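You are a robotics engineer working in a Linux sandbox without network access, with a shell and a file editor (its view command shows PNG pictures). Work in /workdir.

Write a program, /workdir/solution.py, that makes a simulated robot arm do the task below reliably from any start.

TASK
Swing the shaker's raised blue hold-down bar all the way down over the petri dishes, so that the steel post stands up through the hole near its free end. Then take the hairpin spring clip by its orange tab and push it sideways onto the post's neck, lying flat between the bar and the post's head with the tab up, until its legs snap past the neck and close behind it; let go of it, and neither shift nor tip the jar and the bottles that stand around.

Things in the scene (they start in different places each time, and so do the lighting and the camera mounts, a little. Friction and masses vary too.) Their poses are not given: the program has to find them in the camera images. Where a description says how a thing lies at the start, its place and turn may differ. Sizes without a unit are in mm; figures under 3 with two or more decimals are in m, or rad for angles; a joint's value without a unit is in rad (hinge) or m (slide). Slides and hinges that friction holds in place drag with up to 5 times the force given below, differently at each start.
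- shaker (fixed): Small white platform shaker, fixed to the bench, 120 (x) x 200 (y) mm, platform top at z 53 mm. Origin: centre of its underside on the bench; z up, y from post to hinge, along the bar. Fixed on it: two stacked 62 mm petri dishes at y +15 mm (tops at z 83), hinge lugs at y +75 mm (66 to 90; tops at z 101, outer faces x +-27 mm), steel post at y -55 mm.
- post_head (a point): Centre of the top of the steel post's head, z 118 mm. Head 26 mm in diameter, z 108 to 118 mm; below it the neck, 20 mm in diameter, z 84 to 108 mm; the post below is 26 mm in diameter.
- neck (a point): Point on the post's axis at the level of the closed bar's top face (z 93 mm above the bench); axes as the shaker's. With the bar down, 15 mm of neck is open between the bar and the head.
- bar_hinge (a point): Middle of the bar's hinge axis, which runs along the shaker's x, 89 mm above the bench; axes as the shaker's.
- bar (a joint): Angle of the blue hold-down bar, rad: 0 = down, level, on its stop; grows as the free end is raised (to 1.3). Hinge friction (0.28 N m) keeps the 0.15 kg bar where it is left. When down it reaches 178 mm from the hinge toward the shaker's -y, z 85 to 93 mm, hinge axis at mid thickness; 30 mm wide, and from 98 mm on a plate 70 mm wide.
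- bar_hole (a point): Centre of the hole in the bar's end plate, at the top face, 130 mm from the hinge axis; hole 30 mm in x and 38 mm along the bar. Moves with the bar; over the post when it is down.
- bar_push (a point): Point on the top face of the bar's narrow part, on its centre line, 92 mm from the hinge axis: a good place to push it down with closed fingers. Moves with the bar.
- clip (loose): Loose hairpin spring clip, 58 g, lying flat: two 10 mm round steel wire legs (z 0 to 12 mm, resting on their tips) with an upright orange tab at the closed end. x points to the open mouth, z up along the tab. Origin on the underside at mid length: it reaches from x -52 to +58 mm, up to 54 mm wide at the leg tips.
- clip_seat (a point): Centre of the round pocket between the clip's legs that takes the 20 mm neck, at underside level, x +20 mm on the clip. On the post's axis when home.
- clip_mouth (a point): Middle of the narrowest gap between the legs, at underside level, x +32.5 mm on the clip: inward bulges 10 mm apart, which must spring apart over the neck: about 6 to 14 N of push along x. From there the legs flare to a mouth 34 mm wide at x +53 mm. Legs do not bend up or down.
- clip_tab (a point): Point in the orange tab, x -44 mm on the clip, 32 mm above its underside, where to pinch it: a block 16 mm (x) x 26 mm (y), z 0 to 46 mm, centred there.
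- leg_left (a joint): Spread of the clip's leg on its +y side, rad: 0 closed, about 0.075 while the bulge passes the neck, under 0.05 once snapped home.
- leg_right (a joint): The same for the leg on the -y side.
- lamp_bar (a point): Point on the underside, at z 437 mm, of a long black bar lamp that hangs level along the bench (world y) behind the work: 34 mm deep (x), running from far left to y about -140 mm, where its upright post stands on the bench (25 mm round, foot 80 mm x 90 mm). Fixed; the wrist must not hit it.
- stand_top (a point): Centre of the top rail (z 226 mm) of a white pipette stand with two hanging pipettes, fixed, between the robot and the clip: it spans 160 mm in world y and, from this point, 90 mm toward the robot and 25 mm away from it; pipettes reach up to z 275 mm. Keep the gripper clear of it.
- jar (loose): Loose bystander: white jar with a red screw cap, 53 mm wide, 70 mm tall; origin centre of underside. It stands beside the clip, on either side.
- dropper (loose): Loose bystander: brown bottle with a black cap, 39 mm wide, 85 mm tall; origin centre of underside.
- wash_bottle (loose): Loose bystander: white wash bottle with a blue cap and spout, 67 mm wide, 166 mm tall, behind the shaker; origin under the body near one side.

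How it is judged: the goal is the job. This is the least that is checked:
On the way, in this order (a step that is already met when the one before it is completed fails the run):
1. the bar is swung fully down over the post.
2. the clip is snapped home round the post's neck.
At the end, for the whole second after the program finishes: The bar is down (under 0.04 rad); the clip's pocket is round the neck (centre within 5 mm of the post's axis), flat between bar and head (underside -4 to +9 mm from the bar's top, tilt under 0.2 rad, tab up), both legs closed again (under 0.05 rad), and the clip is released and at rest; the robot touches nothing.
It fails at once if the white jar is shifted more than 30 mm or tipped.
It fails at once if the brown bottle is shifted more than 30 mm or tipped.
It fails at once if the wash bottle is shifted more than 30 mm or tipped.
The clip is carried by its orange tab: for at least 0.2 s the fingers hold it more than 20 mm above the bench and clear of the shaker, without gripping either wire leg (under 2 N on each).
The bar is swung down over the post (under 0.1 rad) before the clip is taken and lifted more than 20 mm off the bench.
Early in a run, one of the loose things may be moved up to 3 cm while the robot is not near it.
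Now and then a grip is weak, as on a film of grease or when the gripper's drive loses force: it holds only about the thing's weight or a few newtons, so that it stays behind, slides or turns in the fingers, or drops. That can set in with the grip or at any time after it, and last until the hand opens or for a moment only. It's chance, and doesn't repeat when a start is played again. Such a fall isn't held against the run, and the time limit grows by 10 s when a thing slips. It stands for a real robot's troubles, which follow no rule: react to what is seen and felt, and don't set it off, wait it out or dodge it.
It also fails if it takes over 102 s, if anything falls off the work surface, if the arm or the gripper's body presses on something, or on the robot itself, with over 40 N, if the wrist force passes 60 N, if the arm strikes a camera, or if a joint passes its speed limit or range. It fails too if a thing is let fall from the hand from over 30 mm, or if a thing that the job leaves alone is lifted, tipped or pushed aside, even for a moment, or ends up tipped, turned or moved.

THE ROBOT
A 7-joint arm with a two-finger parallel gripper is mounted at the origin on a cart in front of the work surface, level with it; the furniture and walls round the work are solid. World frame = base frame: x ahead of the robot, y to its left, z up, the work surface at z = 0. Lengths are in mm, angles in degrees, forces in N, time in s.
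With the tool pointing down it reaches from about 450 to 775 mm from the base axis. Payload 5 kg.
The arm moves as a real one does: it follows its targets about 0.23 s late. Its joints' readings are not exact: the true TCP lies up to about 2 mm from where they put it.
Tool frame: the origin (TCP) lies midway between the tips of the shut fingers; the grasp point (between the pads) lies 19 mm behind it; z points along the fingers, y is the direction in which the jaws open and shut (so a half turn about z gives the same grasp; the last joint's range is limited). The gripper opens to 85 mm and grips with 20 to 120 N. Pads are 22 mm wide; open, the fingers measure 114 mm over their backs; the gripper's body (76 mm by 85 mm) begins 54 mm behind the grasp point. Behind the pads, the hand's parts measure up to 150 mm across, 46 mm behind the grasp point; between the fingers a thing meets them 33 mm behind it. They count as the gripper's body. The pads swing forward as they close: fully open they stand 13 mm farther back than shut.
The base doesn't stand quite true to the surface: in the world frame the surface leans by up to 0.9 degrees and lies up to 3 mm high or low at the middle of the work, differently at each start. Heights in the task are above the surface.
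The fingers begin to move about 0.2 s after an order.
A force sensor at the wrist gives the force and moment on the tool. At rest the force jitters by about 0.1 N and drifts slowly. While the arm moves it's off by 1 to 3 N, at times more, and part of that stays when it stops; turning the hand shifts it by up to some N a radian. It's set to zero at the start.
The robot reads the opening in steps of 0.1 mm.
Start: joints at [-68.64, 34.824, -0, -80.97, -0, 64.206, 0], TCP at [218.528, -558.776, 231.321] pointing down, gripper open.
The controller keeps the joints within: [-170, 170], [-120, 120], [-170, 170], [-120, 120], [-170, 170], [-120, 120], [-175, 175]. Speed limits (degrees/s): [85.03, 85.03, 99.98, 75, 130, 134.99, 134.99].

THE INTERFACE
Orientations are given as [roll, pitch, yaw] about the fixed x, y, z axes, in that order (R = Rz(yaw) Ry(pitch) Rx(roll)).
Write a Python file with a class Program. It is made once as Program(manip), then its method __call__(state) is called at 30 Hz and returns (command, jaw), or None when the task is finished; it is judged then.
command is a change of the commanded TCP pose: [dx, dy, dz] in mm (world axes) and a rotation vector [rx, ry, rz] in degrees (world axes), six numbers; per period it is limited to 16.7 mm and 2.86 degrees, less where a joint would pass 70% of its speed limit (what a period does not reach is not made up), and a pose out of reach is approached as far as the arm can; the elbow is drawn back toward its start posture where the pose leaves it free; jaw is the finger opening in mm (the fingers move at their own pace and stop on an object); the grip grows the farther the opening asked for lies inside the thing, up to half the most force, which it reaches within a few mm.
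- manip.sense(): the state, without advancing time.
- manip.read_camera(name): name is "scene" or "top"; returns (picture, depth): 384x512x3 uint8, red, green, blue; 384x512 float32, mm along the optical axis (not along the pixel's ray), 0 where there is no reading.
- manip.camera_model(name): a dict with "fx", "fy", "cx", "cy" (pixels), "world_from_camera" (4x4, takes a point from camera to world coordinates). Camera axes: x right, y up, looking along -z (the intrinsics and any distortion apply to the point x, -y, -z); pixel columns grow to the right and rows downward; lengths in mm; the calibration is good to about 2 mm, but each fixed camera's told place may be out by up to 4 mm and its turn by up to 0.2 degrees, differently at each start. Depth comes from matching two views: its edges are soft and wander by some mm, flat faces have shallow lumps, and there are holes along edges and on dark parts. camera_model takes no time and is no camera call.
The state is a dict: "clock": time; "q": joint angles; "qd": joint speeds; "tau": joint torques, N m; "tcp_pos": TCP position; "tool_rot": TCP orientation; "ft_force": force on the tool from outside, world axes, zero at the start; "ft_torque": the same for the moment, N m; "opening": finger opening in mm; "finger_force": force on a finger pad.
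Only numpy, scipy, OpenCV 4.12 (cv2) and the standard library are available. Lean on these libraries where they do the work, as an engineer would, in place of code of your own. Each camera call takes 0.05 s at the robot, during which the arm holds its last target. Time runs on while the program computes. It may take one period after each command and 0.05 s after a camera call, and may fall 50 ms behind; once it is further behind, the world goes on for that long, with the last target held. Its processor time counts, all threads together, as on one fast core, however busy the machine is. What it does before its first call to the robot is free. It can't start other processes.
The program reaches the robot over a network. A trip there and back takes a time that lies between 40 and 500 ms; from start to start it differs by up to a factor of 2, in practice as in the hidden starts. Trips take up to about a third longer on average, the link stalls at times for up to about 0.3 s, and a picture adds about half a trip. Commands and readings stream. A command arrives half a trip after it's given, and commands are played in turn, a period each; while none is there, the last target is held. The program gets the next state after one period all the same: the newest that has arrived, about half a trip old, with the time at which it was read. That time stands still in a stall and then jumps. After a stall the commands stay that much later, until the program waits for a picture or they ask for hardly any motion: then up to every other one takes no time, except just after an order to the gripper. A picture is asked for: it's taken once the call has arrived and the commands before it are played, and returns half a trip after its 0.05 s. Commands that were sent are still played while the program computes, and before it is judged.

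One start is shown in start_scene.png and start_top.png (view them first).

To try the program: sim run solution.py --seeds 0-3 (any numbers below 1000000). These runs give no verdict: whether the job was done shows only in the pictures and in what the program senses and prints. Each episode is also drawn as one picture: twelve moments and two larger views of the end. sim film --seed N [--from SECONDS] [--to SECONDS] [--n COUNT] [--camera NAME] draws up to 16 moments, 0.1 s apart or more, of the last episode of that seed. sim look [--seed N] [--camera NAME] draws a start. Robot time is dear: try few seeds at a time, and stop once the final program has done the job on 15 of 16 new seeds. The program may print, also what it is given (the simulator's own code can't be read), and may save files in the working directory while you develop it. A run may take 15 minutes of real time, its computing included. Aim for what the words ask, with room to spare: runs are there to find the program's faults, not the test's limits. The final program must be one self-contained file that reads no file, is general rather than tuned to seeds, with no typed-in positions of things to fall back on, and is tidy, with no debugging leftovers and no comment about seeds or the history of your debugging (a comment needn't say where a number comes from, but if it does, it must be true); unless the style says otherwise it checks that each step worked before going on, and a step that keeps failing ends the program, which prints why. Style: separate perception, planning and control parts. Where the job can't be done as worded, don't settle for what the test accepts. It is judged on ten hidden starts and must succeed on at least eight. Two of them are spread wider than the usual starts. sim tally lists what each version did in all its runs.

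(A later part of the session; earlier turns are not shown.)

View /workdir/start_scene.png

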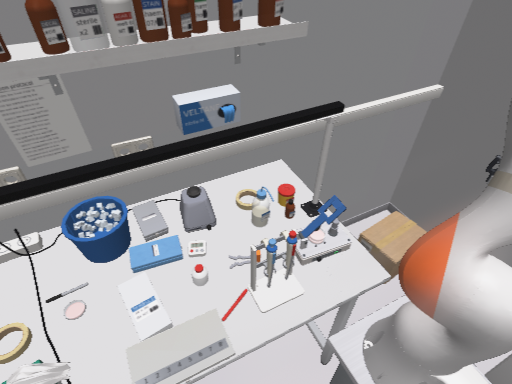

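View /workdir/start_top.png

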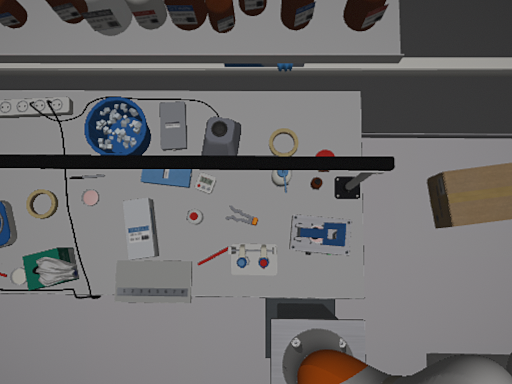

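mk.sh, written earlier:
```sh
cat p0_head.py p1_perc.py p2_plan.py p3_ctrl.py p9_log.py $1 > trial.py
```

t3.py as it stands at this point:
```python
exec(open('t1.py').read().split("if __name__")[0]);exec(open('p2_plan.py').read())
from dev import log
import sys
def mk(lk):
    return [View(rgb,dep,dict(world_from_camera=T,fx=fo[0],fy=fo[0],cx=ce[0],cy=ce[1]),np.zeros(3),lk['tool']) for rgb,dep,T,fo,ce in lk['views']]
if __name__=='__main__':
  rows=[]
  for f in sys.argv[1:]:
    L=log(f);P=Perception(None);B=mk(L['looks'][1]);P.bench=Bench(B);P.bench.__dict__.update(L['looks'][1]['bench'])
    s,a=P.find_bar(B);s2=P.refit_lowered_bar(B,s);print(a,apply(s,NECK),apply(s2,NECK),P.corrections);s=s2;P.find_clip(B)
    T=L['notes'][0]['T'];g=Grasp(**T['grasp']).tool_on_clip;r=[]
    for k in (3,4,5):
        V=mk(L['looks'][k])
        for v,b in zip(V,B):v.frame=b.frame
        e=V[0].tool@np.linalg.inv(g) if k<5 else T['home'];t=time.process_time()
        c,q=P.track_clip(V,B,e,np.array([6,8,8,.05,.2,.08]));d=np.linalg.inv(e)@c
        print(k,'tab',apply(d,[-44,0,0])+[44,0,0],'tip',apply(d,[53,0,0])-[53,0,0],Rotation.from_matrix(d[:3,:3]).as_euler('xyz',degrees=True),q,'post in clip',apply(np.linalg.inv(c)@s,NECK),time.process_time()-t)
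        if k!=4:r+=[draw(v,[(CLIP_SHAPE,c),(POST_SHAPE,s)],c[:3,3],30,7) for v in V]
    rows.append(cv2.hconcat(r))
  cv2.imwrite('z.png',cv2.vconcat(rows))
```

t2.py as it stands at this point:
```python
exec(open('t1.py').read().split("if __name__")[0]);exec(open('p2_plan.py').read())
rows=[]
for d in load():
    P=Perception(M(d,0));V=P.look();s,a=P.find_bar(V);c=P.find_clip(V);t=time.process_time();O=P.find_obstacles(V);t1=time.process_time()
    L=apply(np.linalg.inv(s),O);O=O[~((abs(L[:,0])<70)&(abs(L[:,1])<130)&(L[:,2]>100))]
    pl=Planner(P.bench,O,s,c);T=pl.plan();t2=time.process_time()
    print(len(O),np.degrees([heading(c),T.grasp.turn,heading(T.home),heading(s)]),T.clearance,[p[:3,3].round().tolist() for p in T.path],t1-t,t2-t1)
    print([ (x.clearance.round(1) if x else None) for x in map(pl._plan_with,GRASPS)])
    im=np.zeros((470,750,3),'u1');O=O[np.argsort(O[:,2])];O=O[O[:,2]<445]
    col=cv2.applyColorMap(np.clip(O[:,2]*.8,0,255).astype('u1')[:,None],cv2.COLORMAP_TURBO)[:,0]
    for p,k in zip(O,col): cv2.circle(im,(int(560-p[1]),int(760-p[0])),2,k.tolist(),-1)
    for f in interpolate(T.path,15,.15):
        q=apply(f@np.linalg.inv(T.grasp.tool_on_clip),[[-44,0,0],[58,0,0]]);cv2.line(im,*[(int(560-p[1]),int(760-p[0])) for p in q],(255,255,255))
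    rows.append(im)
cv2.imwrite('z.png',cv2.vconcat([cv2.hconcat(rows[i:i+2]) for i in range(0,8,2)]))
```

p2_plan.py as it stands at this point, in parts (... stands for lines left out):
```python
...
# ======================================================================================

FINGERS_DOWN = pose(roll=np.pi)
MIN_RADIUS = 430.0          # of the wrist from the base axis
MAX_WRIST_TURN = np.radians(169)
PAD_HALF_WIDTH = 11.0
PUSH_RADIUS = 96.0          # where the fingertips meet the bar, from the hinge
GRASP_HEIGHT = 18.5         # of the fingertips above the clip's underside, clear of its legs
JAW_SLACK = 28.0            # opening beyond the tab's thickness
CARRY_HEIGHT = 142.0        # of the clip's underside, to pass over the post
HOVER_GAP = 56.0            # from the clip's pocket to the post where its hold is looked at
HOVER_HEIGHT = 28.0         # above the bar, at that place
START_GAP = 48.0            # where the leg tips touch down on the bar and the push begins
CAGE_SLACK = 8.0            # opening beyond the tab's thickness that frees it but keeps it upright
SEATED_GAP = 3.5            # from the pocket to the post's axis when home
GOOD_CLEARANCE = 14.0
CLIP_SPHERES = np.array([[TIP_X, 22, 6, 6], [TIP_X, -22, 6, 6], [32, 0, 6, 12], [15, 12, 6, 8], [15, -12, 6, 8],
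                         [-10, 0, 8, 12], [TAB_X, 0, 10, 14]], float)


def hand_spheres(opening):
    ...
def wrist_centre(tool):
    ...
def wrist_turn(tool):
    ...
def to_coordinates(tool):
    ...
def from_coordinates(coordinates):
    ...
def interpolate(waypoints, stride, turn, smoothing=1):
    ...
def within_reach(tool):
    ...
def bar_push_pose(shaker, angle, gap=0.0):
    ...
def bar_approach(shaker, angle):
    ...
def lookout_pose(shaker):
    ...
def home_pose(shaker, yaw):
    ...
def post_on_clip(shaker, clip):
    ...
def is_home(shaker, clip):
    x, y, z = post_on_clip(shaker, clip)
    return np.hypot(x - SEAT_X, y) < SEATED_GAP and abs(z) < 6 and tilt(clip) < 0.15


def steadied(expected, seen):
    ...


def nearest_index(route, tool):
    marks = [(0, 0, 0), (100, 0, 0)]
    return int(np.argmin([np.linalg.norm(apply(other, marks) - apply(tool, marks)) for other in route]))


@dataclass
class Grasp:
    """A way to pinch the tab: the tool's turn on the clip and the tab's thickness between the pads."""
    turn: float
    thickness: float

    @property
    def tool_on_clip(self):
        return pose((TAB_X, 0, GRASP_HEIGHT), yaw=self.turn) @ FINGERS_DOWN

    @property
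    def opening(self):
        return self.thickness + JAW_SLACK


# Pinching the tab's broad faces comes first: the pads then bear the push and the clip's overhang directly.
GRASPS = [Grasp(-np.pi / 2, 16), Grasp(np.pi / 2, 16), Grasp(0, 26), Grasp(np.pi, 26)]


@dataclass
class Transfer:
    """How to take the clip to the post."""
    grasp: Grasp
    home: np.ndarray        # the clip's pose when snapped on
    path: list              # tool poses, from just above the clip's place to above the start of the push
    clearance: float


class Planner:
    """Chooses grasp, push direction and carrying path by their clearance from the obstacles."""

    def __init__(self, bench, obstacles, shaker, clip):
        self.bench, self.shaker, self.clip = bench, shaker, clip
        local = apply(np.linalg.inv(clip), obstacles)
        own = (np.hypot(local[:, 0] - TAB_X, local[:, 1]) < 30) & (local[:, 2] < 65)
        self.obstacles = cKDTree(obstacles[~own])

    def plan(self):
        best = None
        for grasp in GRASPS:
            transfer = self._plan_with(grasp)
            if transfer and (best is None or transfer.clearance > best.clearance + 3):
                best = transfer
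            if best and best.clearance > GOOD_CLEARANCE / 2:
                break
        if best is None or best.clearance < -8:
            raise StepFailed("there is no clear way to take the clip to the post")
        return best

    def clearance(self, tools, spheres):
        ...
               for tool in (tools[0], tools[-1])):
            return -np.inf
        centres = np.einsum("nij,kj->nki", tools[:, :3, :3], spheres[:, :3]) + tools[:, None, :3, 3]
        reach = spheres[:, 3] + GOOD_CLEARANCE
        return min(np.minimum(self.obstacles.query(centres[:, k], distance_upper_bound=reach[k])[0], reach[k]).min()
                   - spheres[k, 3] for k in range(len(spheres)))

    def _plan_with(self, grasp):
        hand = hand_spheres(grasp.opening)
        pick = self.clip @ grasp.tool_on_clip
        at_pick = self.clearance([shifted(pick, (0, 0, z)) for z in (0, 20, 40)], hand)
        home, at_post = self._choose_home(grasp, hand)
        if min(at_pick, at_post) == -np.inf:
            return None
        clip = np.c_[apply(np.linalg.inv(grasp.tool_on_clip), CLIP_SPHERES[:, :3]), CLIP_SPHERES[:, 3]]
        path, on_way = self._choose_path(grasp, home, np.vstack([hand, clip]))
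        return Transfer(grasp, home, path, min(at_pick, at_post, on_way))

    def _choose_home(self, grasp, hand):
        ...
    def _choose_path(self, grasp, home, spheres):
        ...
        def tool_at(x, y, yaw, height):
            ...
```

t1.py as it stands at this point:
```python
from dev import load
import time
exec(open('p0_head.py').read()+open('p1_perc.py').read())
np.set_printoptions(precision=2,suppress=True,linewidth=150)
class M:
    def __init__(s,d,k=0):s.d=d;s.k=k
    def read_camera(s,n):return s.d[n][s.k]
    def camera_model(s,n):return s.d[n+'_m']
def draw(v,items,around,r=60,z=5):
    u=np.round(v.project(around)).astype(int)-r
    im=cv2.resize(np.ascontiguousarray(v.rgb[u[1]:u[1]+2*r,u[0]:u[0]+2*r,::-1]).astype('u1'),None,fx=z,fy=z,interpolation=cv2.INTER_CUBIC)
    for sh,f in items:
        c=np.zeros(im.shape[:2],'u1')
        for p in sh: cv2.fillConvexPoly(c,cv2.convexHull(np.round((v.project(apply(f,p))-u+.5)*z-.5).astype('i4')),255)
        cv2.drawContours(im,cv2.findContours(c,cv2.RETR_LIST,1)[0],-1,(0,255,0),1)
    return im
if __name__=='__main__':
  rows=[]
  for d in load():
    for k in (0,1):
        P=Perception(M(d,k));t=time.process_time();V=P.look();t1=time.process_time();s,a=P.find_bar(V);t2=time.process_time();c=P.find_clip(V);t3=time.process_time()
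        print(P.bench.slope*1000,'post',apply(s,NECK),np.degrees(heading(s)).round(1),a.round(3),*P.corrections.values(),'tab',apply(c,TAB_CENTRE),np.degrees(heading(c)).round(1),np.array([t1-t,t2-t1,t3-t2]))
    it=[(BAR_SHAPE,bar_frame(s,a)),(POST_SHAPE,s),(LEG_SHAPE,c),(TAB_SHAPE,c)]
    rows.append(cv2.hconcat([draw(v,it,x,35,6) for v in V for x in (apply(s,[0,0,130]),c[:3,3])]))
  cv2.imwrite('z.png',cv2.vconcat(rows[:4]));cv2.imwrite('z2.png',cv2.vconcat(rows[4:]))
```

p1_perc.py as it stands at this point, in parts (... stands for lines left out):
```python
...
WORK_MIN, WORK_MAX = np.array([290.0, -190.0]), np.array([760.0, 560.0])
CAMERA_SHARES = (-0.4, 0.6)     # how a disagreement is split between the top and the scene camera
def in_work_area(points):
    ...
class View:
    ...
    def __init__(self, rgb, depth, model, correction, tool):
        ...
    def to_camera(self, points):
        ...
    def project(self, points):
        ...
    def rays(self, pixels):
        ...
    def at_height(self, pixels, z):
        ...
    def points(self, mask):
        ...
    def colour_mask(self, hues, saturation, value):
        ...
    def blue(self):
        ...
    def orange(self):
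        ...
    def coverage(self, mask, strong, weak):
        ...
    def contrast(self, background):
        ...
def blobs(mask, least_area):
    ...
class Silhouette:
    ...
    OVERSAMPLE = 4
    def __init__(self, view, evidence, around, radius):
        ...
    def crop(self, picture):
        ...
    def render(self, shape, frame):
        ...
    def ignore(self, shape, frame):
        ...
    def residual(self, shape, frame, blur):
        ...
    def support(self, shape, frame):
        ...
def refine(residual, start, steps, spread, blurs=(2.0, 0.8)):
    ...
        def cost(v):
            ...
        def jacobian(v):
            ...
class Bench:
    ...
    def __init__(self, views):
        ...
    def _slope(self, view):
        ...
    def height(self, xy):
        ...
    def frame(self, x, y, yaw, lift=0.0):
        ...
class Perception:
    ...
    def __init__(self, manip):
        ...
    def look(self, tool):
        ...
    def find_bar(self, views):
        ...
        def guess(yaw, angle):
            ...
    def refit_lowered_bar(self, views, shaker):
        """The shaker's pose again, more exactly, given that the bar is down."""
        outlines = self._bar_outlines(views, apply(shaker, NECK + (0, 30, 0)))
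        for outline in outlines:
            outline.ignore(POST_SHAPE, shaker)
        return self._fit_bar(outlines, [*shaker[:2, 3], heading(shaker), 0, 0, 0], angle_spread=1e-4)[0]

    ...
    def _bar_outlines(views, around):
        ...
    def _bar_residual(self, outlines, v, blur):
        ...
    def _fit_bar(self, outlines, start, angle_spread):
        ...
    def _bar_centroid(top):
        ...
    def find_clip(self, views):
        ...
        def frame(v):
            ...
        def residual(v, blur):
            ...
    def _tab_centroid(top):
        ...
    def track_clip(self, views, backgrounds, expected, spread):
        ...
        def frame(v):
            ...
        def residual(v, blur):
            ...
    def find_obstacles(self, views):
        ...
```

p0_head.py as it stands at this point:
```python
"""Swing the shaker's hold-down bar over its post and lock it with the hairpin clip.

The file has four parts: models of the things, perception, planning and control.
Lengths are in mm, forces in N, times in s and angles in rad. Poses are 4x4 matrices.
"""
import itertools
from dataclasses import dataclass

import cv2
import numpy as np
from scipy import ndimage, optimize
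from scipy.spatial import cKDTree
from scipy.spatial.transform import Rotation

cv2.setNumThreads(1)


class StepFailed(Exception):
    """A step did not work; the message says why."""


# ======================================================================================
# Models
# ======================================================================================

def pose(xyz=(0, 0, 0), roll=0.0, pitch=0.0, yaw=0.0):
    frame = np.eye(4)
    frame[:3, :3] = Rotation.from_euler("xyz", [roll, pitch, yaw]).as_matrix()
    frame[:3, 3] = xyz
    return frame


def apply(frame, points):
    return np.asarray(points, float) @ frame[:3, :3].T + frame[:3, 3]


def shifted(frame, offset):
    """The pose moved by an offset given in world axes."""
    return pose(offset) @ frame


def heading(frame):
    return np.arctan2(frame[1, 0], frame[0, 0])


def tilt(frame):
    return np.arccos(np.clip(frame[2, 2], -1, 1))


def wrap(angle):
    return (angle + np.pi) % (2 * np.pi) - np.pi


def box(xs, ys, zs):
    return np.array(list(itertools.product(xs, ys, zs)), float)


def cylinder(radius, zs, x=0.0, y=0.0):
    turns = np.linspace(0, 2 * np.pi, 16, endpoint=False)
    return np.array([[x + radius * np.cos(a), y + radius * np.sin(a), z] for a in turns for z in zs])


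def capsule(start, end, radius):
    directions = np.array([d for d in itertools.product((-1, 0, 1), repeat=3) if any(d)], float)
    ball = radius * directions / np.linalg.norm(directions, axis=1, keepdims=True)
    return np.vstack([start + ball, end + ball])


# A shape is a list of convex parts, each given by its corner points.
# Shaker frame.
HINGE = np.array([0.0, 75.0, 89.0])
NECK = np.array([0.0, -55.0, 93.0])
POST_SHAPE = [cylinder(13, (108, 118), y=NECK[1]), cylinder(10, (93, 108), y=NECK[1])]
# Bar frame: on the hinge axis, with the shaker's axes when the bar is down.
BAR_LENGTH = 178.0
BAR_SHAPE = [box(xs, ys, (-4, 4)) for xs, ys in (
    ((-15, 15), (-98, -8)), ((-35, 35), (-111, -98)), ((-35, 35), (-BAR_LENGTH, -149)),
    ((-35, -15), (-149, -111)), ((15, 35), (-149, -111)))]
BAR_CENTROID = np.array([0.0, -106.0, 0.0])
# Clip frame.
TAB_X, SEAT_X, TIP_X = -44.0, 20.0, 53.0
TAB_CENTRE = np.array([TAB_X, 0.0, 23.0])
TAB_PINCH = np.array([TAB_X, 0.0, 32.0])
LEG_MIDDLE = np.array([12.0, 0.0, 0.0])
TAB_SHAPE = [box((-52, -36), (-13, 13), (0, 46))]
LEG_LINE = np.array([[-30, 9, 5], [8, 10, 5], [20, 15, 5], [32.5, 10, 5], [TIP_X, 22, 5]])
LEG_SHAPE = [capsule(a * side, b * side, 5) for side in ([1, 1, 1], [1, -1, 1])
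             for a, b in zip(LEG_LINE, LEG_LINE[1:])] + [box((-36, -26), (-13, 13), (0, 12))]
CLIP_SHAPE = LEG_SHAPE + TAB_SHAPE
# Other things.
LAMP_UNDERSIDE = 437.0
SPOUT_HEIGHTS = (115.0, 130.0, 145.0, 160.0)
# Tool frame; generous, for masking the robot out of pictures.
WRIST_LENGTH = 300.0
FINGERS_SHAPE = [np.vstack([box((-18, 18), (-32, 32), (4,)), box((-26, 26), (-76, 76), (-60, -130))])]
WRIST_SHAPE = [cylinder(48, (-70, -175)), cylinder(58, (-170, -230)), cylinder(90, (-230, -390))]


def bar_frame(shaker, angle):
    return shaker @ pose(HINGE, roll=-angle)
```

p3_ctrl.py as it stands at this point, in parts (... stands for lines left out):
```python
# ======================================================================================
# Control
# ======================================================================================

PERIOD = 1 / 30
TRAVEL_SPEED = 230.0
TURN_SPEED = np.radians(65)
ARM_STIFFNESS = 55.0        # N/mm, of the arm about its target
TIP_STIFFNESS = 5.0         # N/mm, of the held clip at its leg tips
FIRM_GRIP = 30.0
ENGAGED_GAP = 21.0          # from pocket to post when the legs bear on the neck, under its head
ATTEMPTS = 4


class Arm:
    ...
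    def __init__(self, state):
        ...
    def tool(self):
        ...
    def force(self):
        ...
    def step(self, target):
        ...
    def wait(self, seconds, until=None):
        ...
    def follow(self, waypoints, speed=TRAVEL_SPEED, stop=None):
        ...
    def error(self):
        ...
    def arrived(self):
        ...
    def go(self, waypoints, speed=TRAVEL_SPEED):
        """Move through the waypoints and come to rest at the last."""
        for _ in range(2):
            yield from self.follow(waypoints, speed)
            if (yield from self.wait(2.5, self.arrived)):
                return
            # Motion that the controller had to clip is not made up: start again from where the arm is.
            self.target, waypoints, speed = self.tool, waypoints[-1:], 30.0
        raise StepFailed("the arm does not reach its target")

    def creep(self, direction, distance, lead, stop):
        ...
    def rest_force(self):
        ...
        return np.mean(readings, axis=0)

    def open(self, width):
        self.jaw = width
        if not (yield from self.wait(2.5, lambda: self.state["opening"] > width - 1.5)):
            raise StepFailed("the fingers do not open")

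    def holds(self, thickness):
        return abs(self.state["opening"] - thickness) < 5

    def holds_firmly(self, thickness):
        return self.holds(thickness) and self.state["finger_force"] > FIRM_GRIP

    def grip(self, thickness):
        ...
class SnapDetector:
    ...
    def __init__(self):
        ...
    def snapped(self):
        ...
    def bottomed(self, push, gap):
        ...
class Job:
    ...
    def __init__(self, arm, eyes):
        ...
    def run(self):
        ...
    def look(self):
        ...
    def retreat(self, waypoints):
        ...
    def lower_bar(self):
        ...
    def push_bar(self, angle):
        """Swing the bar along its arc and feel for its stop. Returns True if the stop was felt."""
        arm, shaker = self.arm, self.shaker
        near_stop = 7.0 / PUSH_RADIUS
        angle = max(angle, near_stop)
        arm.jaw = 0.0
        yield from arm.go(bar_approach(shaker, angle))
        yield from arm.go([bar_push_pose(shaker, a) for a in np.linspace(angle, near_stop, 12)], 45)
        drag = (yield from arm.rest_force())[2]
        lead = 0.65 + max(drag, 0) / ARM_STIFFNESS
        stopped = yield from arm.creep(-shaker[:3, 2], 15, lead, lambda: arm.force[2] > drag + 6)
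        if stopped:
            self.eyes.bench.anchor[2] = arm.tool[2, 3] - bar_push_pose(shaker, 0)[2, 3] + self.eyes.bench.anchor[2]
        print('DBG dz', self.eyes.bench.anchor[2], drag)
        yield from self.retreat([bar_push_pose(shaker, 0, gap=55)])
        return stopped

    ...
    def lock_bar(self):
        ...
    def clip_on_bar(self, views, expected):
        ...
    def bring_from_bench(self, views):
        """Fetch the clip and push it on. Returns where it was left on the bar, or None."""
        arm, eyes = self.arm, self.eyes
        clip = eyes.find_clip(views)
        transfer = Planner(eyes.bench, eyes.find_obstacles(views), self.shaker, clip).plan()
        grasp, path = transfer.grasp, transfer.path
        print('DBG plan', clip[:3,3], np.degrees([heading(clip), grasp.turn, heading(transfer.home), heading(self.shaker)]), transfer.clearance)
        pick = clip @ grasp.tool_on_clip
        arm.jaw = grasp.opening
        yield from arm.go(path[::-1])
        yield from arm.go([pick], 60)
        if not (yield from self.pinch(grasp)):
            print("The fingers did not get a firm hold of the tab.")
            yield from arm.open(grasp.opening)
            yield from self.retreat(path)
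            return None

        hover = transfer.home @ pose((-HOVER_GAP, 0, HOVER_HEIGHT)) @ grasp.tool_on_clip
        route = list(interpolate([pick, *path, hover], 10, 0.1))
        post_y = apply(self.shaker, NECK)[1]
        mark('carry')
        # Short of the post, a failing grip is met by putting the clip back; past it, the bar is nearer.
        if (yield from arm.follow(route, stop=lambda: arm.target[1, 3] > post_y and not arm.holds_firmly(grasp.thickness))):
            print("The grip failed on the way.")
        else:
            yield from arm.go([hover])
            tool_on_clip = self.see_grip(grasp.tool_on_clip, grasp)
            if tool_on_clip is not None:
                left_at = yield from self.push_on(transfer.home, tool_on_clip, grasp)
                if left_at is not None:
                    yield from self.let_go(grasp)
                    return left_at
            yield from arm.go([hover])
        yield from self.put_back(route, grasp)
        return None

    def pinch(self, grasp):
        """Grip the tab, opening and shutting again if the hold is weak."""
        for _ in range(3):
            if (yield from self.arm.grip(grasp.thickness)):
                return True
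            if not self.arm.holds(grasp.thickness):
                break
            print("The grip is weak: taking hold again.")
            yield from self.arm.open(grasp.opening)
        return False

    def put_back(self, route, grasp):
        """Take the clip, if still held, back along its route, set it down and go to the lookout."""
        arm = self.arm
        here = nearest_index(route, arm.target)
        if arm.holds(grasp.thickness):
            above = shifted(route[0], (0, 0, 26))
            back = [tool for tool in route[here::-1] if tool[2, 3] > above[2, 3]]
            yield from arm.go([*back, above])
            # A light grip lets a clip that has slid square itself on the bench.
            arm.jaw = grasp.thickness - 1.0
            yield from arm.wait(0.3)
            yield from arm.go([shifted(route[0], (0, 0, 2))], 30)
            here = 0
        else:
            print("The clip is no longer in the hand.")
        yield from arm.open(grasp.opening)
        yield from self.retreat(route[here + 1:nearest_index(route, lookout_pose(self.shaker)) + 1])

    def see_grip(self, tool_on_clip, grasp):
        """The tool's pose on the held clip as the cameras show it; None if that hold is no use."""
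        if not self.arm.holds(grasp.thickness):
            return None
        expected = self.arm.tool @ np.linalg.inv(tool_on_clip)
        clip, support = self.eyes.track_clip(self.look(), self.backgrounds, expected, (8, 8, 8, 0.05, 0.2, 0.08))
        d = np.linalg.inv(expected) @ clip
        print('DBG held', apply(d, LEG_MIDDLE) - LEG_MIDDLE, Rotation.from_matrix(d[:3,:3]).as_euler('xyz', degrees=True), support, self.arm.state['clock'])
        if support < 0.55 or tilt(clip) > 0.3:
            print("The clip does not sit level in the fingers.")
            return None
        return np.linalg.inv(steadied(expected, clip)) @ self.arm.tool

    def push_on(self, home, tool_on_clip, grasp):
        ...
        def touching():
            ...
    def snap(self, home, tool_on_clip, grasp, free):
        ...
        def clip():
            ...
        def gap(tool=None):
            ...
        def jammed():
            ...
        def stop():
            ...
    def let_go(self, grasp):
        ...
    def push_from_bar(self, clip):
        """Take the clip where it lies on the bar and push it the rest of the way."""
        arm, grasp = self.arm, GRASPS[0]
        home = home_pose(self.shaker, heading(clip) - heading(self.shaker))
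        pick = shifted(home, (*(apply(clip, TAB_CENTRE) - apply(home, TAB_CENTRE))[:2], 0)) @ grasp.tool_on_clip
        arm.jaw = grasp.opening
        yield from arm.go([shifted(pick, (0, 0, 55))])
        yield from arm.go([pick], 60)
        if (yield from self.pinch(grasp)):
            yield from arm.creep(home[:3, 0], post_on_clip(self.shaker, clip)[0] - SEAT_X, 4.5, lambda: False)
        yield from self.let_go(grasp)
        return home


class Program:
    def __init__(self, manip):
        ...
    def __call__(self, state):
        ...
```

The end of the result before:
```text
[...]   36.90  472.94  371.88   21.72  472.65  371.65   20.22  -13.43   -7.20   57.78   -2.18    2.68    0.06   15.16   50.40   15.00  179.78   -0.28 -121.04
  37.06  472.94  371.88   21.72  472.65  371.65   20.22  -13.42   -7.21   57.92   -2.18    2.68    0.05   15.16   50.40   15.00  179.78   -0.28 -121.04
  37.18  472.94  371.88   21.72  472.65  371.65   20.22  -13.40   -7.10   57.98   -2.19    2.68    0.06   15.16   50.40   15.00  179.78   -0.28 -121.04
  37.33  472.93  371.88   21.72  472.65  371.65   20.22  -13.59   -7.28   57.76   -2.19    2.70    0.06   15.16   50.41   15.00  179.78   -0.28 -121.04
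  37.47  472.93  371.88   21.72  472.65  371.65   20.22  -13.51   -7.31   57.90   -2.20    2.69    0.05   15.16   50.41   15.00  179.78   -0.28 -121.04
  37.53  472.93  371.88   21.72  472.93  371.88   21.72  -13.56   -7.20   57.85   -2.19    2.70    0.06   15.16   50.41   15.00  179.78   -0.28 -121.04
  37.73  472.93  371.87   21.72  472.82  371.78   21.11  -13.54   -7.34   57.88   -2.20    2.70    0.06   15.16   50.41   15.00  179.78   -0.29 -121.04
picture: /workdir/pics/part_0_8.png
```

```bash
cd /workdir; cat > t5.py <<'E'
exec(open('t3.py').read().split("if __name__=='__main__':\n  rows=[]\n  for f")[0])
rows=[]
for f in sys.argv[1:]:
    L=log(f);P=Perception(None);B=mk(L['looks'][1]);P.bench=Bench(B);P.bench.__dict__.update(L['looks'][1]['bench'])
    s,a=P.find_bar(B);s=P.refit_lowered_bar(B,s);c=P.find_clip(B);O=P.find_obstacles(B);pl=Planner(P.bench,O,s,c);T=pl.plan()
    print(f,T.clearance,np.degrees(T.grasp.turn),[ (x.clearance.round(1) if x else None) for x in map(pl._plan_with,GRASPS)])
    g=T.grasp;hand=hand_spheres(g.opening);sp=np.vstack([hand,np.c_[apply(np.linalg.inv(g.tool_on_clip),CLIP_SPHERES[:,:3]),CLIP_SPHERES[:,3]]])
    best=[]
    for t in list(interpolate(T.path,15,.15))+[c@g.tool_on_clip]:
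        d,i=pl.obstacles.query(apply(t,sp[:,:3]));d=d-sp[:,3];k=d.argmin();best.append((d[k],sp[k],t[:3,3],pl.obstacles.data[i[k]]))
    print(*min(best[:-1],key=lambda b:b[0]))
    r=[]
    for k in (2,-1):
      V=mk(L['looks'][k])
      for v,b in zip(V,B):v.frame=b.frame
      e=V[0].tool@np.linalg.inv(g.tool_on_clip) if k==2 else T.home
      cc,q=P.track_clip(V,B,e,(8,8,8,.05,.2,.08) if k==2 else (8, 5, 3, 0.05, 0.1, 0.15));print(post_on_clip(s,cc),q)
      r+=[draw(v,[(CLIP_SHAPE,cc),(POST_SHAPE,s)],cc[:3,3],30,7) for v in V]
    rows.append(cv2.hconcat(r))
cv2.imwrite('z.png',cv2.vconcat(rows))
E
python3 t5.py data/r_*_3803.pkl data/r_*_4281.pkl data/r_*_4184.pkl data/r_*_3790.pkl| grep -v DBG
```

View /workdir/z.png

```text
data/r_1799222145_3803.pkl 1.2867620745279282 -90.0 [np.float64(1.3), np.float64(1.3), np.float64(1.3), np.float64(1.3)]
8.11977579628855 [   0.    0. -145.   46.] [448.61 267.02  58.17] [394.55 256.38 200.75]
[ 75.35   0.07 -26.96] 0.7844889
[17.57 -0.56 -2.37] 0.7078529
data/r_1799222153_4281.pkl 1.8331821196532303 -90.0 [np.float64(1.8), np.float64(1.8), np.float64(-1.6), np.float64(-1.6)]
14.66333173182004 [  0.  27. -12.  12.] [488.   179.49  59.5 ] [447.68 146.66  62.39]
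[ 75.42   3.41 -25.24] 0.78813547
[20.06  0.73  2.39] 0.74827725
data/r_1799222075_4184.pkl 7.166335228317358 -90.0 [np.float64(7.2), np.float64(7.2), np.float64(7.2), np.float64(7.2)]
8.801313783109684 [  0.  47. -65.  21.] [425.01 337.61  63.24] [379.1  294.18 127.69]
[ 74.59   3.08 -25.65] 0.76173836
[19.69  0.38  1.89] 0.7747977
data/r_1799222155_3790.pkl 14.0 -90.0 [np.float64(14.0), np.float64(14.0), np.float64(14.0), np.float64(14.0)]
16.660133725847572 [  0.  -76.   12.5  12. ] [ 484.6  -129.16  161.61] [472.84 -47.92 121.49]
[ 73.58   5.96 -26.39] 0.7053613
[19.79  0.65  1.71] 0.76558113
```

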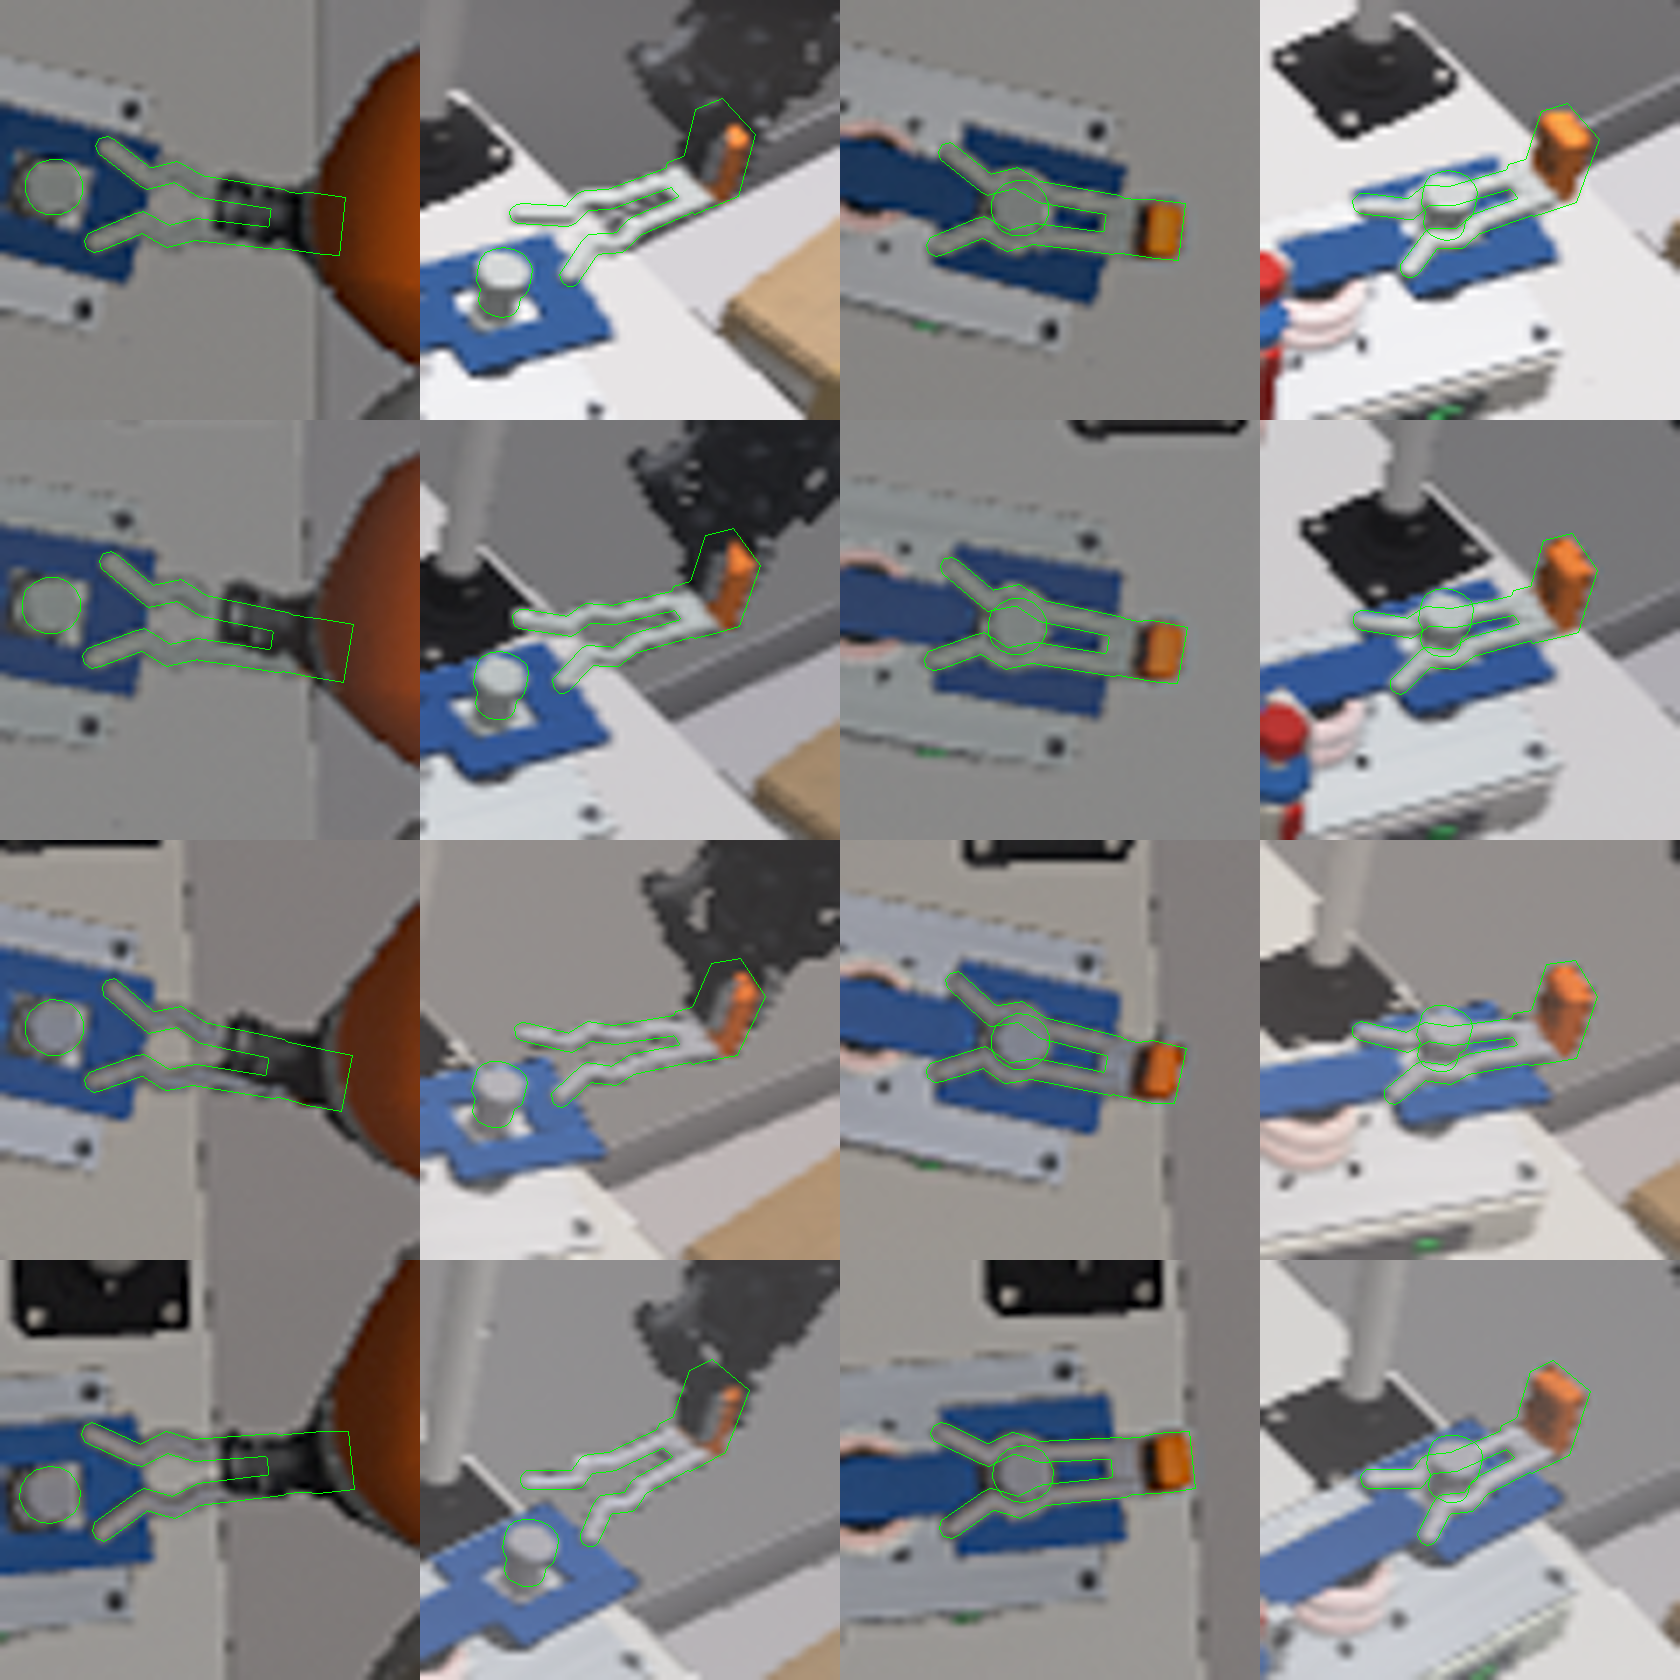

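```bash
cd /workdir; python3 - <<'E'
s=open('p2_plan.py').read()
a=s.index("@dataclass\nclass Grasp");b=s.index("@dataclass\nclass Transfer")
s=s[:a]+'''@dataclass
class Grasp:
    """A way to pinch the tab: the tool's turn on the clip, its lean about the jaws' axis, and the tab's thickness."""
    turn: float
    lean: float
    thickness: float

    @property
    def tool_on_clip(self):
        return pose(TAB_PINCH, pitch=self.lean, yaw=self.turn) @ pose((0, 0, -GRASP_DEPTH)) @ FINGERS_DOWN

    @property
    def opening(self):
        return self.thickness + JAW_SLACK


# Pinching the tab's broad faces comes first: the pads then bear the push and the clip's overhang directly.
GRASPS = [Grasp(turn, lean, thickness) for turns, thickness in (((-np.pi / 2, np.pi / 2), 16), ((0, np.pi), 26))
          for lean in (0, 0.1, -0.1) for turn in turns]


'''+s[b:]
s=s.replace("GRASP_HEIGHT = 18.5         # of the fingertips above the clip's underside, clear of its legs","GRASP_DEPTH = 13.5          # of the fingertips below the tab's pinch point, still clear of the legs")
s=s.replace('''            transfer = self._plan_with(grasp)
            if transfer and (best is None or transfer.clearance > best.clearance + 3):
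                best = transfer
''','''            best = self._plan_with(grasp, best.clearance + 3 if best else -8) or best
''').replace("if best is None or best.clearance < -8:","if best is None:")
s=s.replace('''    def _plan_with(self, grasp):
''','''    def _plan_with(self, grasp, to_beat):
        """The transfer with this grasp, or None unless its clearance exceeds `to_beat`."""
''').replace("if min(at_pick, at_post) == -np.inf:","if min(at_pick, at_post) <= to_beat:")
s=s.replace("        return Transfer(grasp, home, path, min(at_pick, at_post, on_way))","        return Transfer(grasp, home, path, min(at_pick, at_post, on_way)) if on_way > to_beat else None")
open('p2_plan.py','w').write(s)

s=open('p1_perc.py').read()
s=s.replace("outline.ignore(POST_SHAPE, shaker)","outline.ignore(POST_SHAPE + HINGE_END_SHAPE, shaker)")
open('p1_perc.py','w').write(s)
s=open('p0_head.py').read()
s=s.replace("# Bar frame","HINGE_END_SHAPE = [box((-45, 45), (15, 130), (80, 105))]    # often hidden by the pipettes\n# Bar frame")
open('p0_head.py','w').write(s)

s=open('p3_ctrl.py').read()
s=s.replace("np.radians(65)","np.radians(52)").replace("ARM_STIFFNESS = 55.0        # N/mm, of the arm about its target\n","")
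s=s.replace("lead = 0.65 + max(drag, 0) / ARM_STIFFNESS","lead = (arm.tool - arm.target)[2, 3] + 0.65     # the stop takes up about 35 N for each mm")
a=s.index("        for _ in range(2):\n            yield from self.follow(waypoints, speed)");b=s.index("    def creep")
s=s[:a]+'''        force_before = self.force
        for _ in range(2):
            yield from self.follow(waypoints, speed)
            if (yield from self.wait(2.5, self.arrived)):
                return
            if np.linalg.norm(self.force - force_before) > 12:
                if self.error() < 2.5:
                    return
                raise StepFailed("the arm is blocked")
            # Motion that the controller had to clip is not made up: start again from where the arm is.
            self.target, waypoints, speed = self.tool, waypoints[-1:], 30.0
        raise StepFailed("the arm does not reach its target")

'''+s[b:]
s=s.replace('''    def holds(self, thickness):''','''    def loosen(self, thickness):
        """Ease the grip until the thing can slide in it."""
        for slack in (-0.2, 0.2, 0.6, 1.5):
            self.jaw = thickness + slack
            yield from self.wait(0.5)
            if (yield from self.wait(0.8, lambda: self.state["finger_force"] < 14)):
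                return

    def holds(self, thickness):''')
a=s.index("        yield from arm.go([pick], 60)\n        if not (yield from self.pinch");b=s.index("    def pinch(")
s=s[:a]+'''        hover = transfer.home @ pose((-HOVER_GAP, 0, HOVER_HEIGHT)) @ grasp.tool_on_clip
        route = list(interpolate([pick, *path, hover], 10, 0.1))
        for _ in range(3):
            yield from arm.go([pick], 60)
            if not (yield from self.pinch(grasp)):
                print("The fingers did not get a firm hold of the tab.")
                break
            left_at = yield from self.carry_and_push(route, transfer.home, grasp)
            if left_at is not None:
                yield from self.let_go(grasp)
                return left_at
            if not (yield from self.put_back(route, grasp)):
                print("The clip is no longer in the hand.")
                break
        yield from arm.open(grasp.opening)
        yield from self.retreat(route[nearest_index(route, arm.target):nearest_index(route, lookout_pose(self.shaker))])
        return None

    def carry_and_push(self, route, home, grasp):
        """Returns the clip's pose once it is on the post, or None with the arm back on the route."""
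        arm = self.arm
        post_y = apply(self.shaker, NECK)[1]
        mark('carry')
        # Short of the post, a failing grip is met by putting the clip back; past it, the bar is nearer.
        if (yield from arm.follow(route, stop=lambda: arm.target[1, 3] > post_y and not arm.holds_firmly(grasp.thickness))):
            print("The grip failed on the way.")
            return None
        yield from arm.go(route[-1:])
        tool_on_clip = self.see_grip(grasp.tool_on_clip, grasp)
        if tool_on_clip is None:
            return None
        left_at = yield from self.push_on(home, tool_on_clip, grasp)
        if left_at is None:
            yield from arm.go(route[-1:], 80)
        return left_at

'''+s[b:]
a=s.index("    def put_back(");b=s.index("    def see_grip")
s=s[:a]+'''    def put_back(self, route, grasp):
        """Take the clip back along its route and set it down. Returns False if it is lost first."""
        arm = self.arm
        above = shifted(route[0], (0, 0, 24))
        back = [tool for tool in route[nearest_index(route, arm.target)::-1] if tool[2, 3] > above[2, 3]]
        if not arm.holds(grasp.thickness) or (yield from arm.follow([*back, above], stop=lambda: not arm.holds(grasp.thickness))):
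            return False
        yield from arm.go([above])
        # In a light grip, a clip that has slid squares itself on the bench.
        yield from arm.loosen(grasp.thickness)
        yield from arm.go([shifted(route[0], (0, 0, 1))], 30)
        still_held = arm.holds(grasp.thickness) and arm.state["finger_force"] > 0.5
        yield from arm.open(grasp.opening)
        return still_held

'''+s[b:]
s=s.replace("""        still_held = arm.holds(grasp.thickness) and arm.state["finger_force"] > 0.5
        yield from arm.open(grasp.opening)
        return still_held
""","""        yield from arm.open(grasp.opening)
        return True
""").replace("""        yield from arm.go([above])
        # In a light""","""        yield from arm.go([above])
        if not arm.holds(grasp.thickness):
            return False
        # In a light""")
s=s.replace("np.degrees([heading(clip), grasp.turn,","np.degrees([heading(clip), grasp.turn, grasp.lean,")
open('p3_ctrl.py','w').write(s)
E
cat > inj.py <<'E'

# development only: force rare branches
import os
MODE = {4123:'putback', 4335:'ygrasp', 3945:'drop', 3907:'regrip', 4293:'lean', 3889:'dropshaker', 4141:'early', 4045:'yputback'}
_P2 = Program
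class Program(_P2):
    def __init__(s, m):
        super().__init__(m)
        s.mode = MODE.get(round(m.camera_model('top')['world_from_camera'][0][3]*10)); print('MODE', s.mode); s.t0 = None
        if s.mode in ('ygrasp','yputback'): GRASPS[:] = GRASPS[6:]
        if s.mode == 'lean': GRASPS[:] = GRASPS[2:]
    def __call__(s, st):
        marks = [m[0] for m in s.L['marks']]
        since = lambda n: (len(s.L['st']) - [m[1] for m in s.L['marks'] if m[0]==n][0])/30 if n in marks else -1
        st = dict(st)
        if s.mode in ('putback','yputback') and 2 < since('carry') < 2.3: st['finger_force'] = 2.
        if s.mode == 'regrip' and 0 < since('touch') and s.t0 is None:
            st['finger_force'] = 2.
            if s.arm.jaw > 5: s.t0 = 1
        if s.mode == 'early' and s.t0 is None and since('snap') > 0:
            s.t0 = 1; SnapDetector.bottomed_ = SnapDetector.bottomed
            def b(self, push, gap):
                if gap < 19:
                    self.trough = 0; SnapDetector.bottomed = SnapDetector.bottomed_
                    global SEATED_GAP; SEATED_GAP = 25
                    return True
                return False
            SnapDetector.bottomed = b
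        if 'release' in marks: globals()['SEATED_GAP'] = 3.5
        r = super().__call__(st)
        if r and s.mode == 'drop' and 1.2 < since('carry') < 2.0: r = (r[0], 17.5)
        if r and s.mode == 'dropshaker' and 1.4 < since('carry') < 2.2: r = (r[0], 17.5)
        return r
E
sh mk.sh inj.py; sim run trial.py --seeds 0-7 | grep -v -e "DBG dz" -e "DBG bar"
```

```text
seed 0: ran (53.39 s, 0.57 s of it while the program computed)
  peaks (forces smoothed over 0.04 s; joint_speed as a share of its limit): {'wrist_N': 26.5, 'joint_speed': 0.49}
  printed:
    MODE putback
    /workdir/data/r_1799222362_4123.pkl
    DBG clip support 0.76454955 0.6944637
    DBG plan [509.85 173.8    2.92] [ 17.09 -90.     0.    73.51 -16.48] 14.0
    The grip failed on the way.
       EVENT grip lost 26.5 2.0 15.048 [470.97  52.97 162.15]
    DBG held [-0.47  0.47 -0.72] [-3.68  1.67 -0.63] 0.7719519 37.95
    DBG touch -0.2073781875389321 42.875
    DBG snap 1.1668071264149376 5.457907904117592 -1.9691934848393926 [-0.13 -0.23 -0.04] 15.048 58.59834372997284 48.15
    DBG final [20.06  0.55  1.55] 0.03449162992839873 0.7595507 50.7333
    Done: the bar is down and the clip is home.
seed 1: ran (50.43 s, 0.53 s of it while the program computed)
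  peaks (forces smoothed over 0.04 s; joint_speed as a share of its limit): {'wrist_N': 33.42, 'joint_speed': 0.51}
  printed:
    MODE ygrasp
    /workdir/data/r_1799222362_4335.pkl
    DBG clip support 0.9818658 0.6620437
    DBG plan [518.54 380.6    1.43] [ 1.07  0.    0.   95.52  5.52] -0.24198607110051285
    DBG held [ 6.26 -1.06 -2.42] [-2.63 -0.04 -1.14] 0.8305183 32.5
    DBG touch -1.8502275325311595 38.4583
    DBG snap 1.9128221698004921 5.702537225747675 -1.9393196635188523 [ 1.93  0.11 -0.05] 24.966 59.15325880050659 43.9083
    DBG final [20.12  0.48  1.06] 0.04783572060600214 0.7776399 47.8333
    Done: the bar is down and the clip is home.
seed 2: ran (81.37 s, 0.68 s of it while the program computed)
  peaks (forces smoothed over 0.04 s; joint_speed as a share of its limit): {'wrist_N': 38.54, 'joint_speed': 0.51}
  printed:
    MODE drop
    /workdir/data/r_1799222363_3945.pkl
    DBG clip support 0.8092767 0.6713437
    DBG plan [540.88 336.33   1.44] [-34.82 -90.     0.    75.35 -14.65] 11.461903387705561
    The grip failed on the way.
       EVENT grip lost 33.075 0.0 16.872 [470.64 295.83 160.42]
    The clip is no longer in the hand.
    DBG clip support 0.831869 0.66769916
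    DBG plan [509.55 288.55   0.75] [-18.3  -90.     0.    75.35 -14.65] 11.213289460309674
    The grip failed on the way.
       EVENT grip lost 50.2667 25.654360055923462 15.618000000000002 [470.36 273.36 155.98]
    DBG held [ 3.54 -3.36 -1.5 ] [-1.32  1.02  0.43] 0.81864184 62.6417
    DBG touch -0.8754834330582429 68.925
    DBG snap 1.05446465710191 5.048583118725533 -2.432759814813438 [ 1.09 -1.03  0.11] 14.934000000000001 58.602771162986755 75.35
    DBG final [19.63  0.37  0.58] 0.03330667283384523 0.75403446 78.2917
    Done: the bar is down and the clip is home.
seed 3: ran (51.96 s, 0.47 s of it while the program computed)
  peaks (forces smoothed over 0.04 s; joint_speed as a share of its limit): {'wrist_N': 38.46, 'joint_speed': 0.5}
  printed:
    MODE regrip
    /workdir/data/r_1799222363_3907.pkl
    DBG clip support 0.8859993 0.7159862
    DBG plan [541.39 178.87  -3.36] [ 37.48 -90.     0.    87.77  -2.23] 14.0
       EVENT grip lost 33.6667 18.697368800640106 15.732 [456.79 -73.71 155.29]
    DBG held [-3.61 -1.08 -0.9 ] [-5.9   0.22  1.84] 0.7416551 34.65
    DBG snap 20.969928992420982 5.349289189362554 None [-0.49 -5.02  0.05] 15.732 2.0 40.225
    The grip is weak at the post: taking hold again.
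    DBG snap 0.7921264817003788 5.349289189362554 -2.2927496695174314 [ 0.76 -0.79  0.11] 14.934000000000001 61.03487491607666 46.2833
    DBG final [20.22  0.45  1.87] 0.03453998510442812 0.7777409 49.075
    Done: the bar is down and the clip is home.
seed 4: ran (68.13 s, 0.85 s of it while the program computed)
  peaks (forces smoothed over 0.04 s; joint_speed as a share of its limit): {'wrist_N': 25.97, 'joint_speed': 0.49}
  printed:
    MODE lean
    /workdir/data/r_1799222483_4293.pkl
    DBG clip support 0.963402 0.6710681
    DBG plan [539.71 275.45   2.96] [ 70.03  90.     5.73  89.64 -15.36] 14.0
    The grip failed on the way.
       EVENT grip lost 33.65 20.05314141511917 15.732 [526.07 233.64  23.29]
    DBG held [ 2.43  0.84 -1.1 ] [-3.85  3.23 -0.74] 0.83369577 49.8083
    DBG touch -1.1092329144532806 54.8167
    DBG snap 0.8377940048683641 5.244514742110055 -2.5114691140042265 [0.11 0.33 0.22] 15.048 58.71611773967743 60.3083
    DBG final [19.81  0.28  1.8 ] 0.055956527212936334 0.801951 65.6833
    Done: the bar is down and the clip is home.
seed 5: stopped at 59.43 s: the force at the wrist passed 60 N (59.43 s, 1.32 s of it while the program computed)
  peaks (forces smoothed over 0.04 s; joint_speed as a share of its limit): {'wrist_N': 62.61, 'joint_speed': 0.46}
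  printed:
    MODE dropshaker
    /workdir/data/r_1799222484_3889.pkl
    DBG clip support 0.9582076 0.7271864
    DBG plan [480.56 254.53  -0.22] [-46.54  90.     5.73  89.77 -10.23] 14.0
    The grip failed on the way.
       EVENT grip lost 37.6917 25.794392824172974 15.618000000000002 [460.54 285.18 111.82]
    The clip is no longer in the hand.
    DBG clip support 0.4705441 0.75107634
    DBG plan [538.55 266.1   -0.1 ] [-36.19 -90.     0.    79.77 -10.23] 5.301296360313868
seed 6: ran (41.14 s, 0.52 s of it while the program computed)
  peaks (forces smoothed over 0.04 s; joint_speed as a share of its limit): {'wrist_N': 31.15, 'joint_speed': 0.53}
  printed:
    MODE early
    /workdir/data/r_1799222483_4141.pkl
    DBG clip support 0.908115 0.70760584
    DBG plan [531.69 280.03   3.2 ] [ 36.84 -90.     0.    82.38  -7.62] 14.0
    DBG held [ 0.86 -2.4   0.35] [-3.61  0.43  0.33] 0.74633116 28.4833
    DBG touch 0.47922551662995916 33.075
    DBG snap 18.78402056391569 0.0 0 [-0.33 -3.06  0.11] 15.048 58.55406582355499 36.175
    DBG final [40.94  1.48 39.34] 0.659918557287289 0.0 38.6583
    Stopped: the clip's orange tab is not in view.
seed 7: ran (56.78 s, 0.5 s of it while the program computed)
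  peaks (forces smoothed over 0.04 s; joint_speed as a share of its limit): {'wrist_N': 34.64, 'joint_speed': 0.47}
  printed:
    MODE yputback
    /workdir/data/r_1799222532_4045.pkl
    DBG clip support 0.966356 0.6903322
    DBG plan [504.96 376.02   3.1 ] [ 58.16   0.     0.    78.86 -11.15] 14.0
    The grip failed on the way.
       EVENT grip lost 28.425 2.0 24.966 [474.91 176.57 160.96]
    DBG held [ 0.48 -0.41 -2.42] [-1.66 -0.05 -1.03] 0.83596313 39.3917
    DBG touch -2.712035749970088 45.4
    DBG snap 0.9114035646284222 4.97212978452947 -2.2027603060407692 [ 1.07 -0.75  0.17] 24.966 58.9186030626297 50.65
    DBG final [20.27  0.26  1.55] 0.04938872185582115 0.7632787 54.2167
    Done: the bar is down and the clip is home.
seed 0 drawn, picture: /workdir/pics/film_34_0.png
seed 1 drawn, picture: /workdir/pics/film_34_1.png
seed 2 drawn, picture: /workdir/pics/film_34_2.png
seed 3 drawn, picture: /workdir/pics/film_34_3.png
seed 4 drawn, picture: /workdir/pics/film_34_4.png
seed 5 drawn, picture: /workdir/pics/film_34_5.png
seed 6 drawn, picture: /workdir/pics/film_34_6.png
seed 7 drawn, picture: /workdir/pics/film_34_7.png
8 run
```

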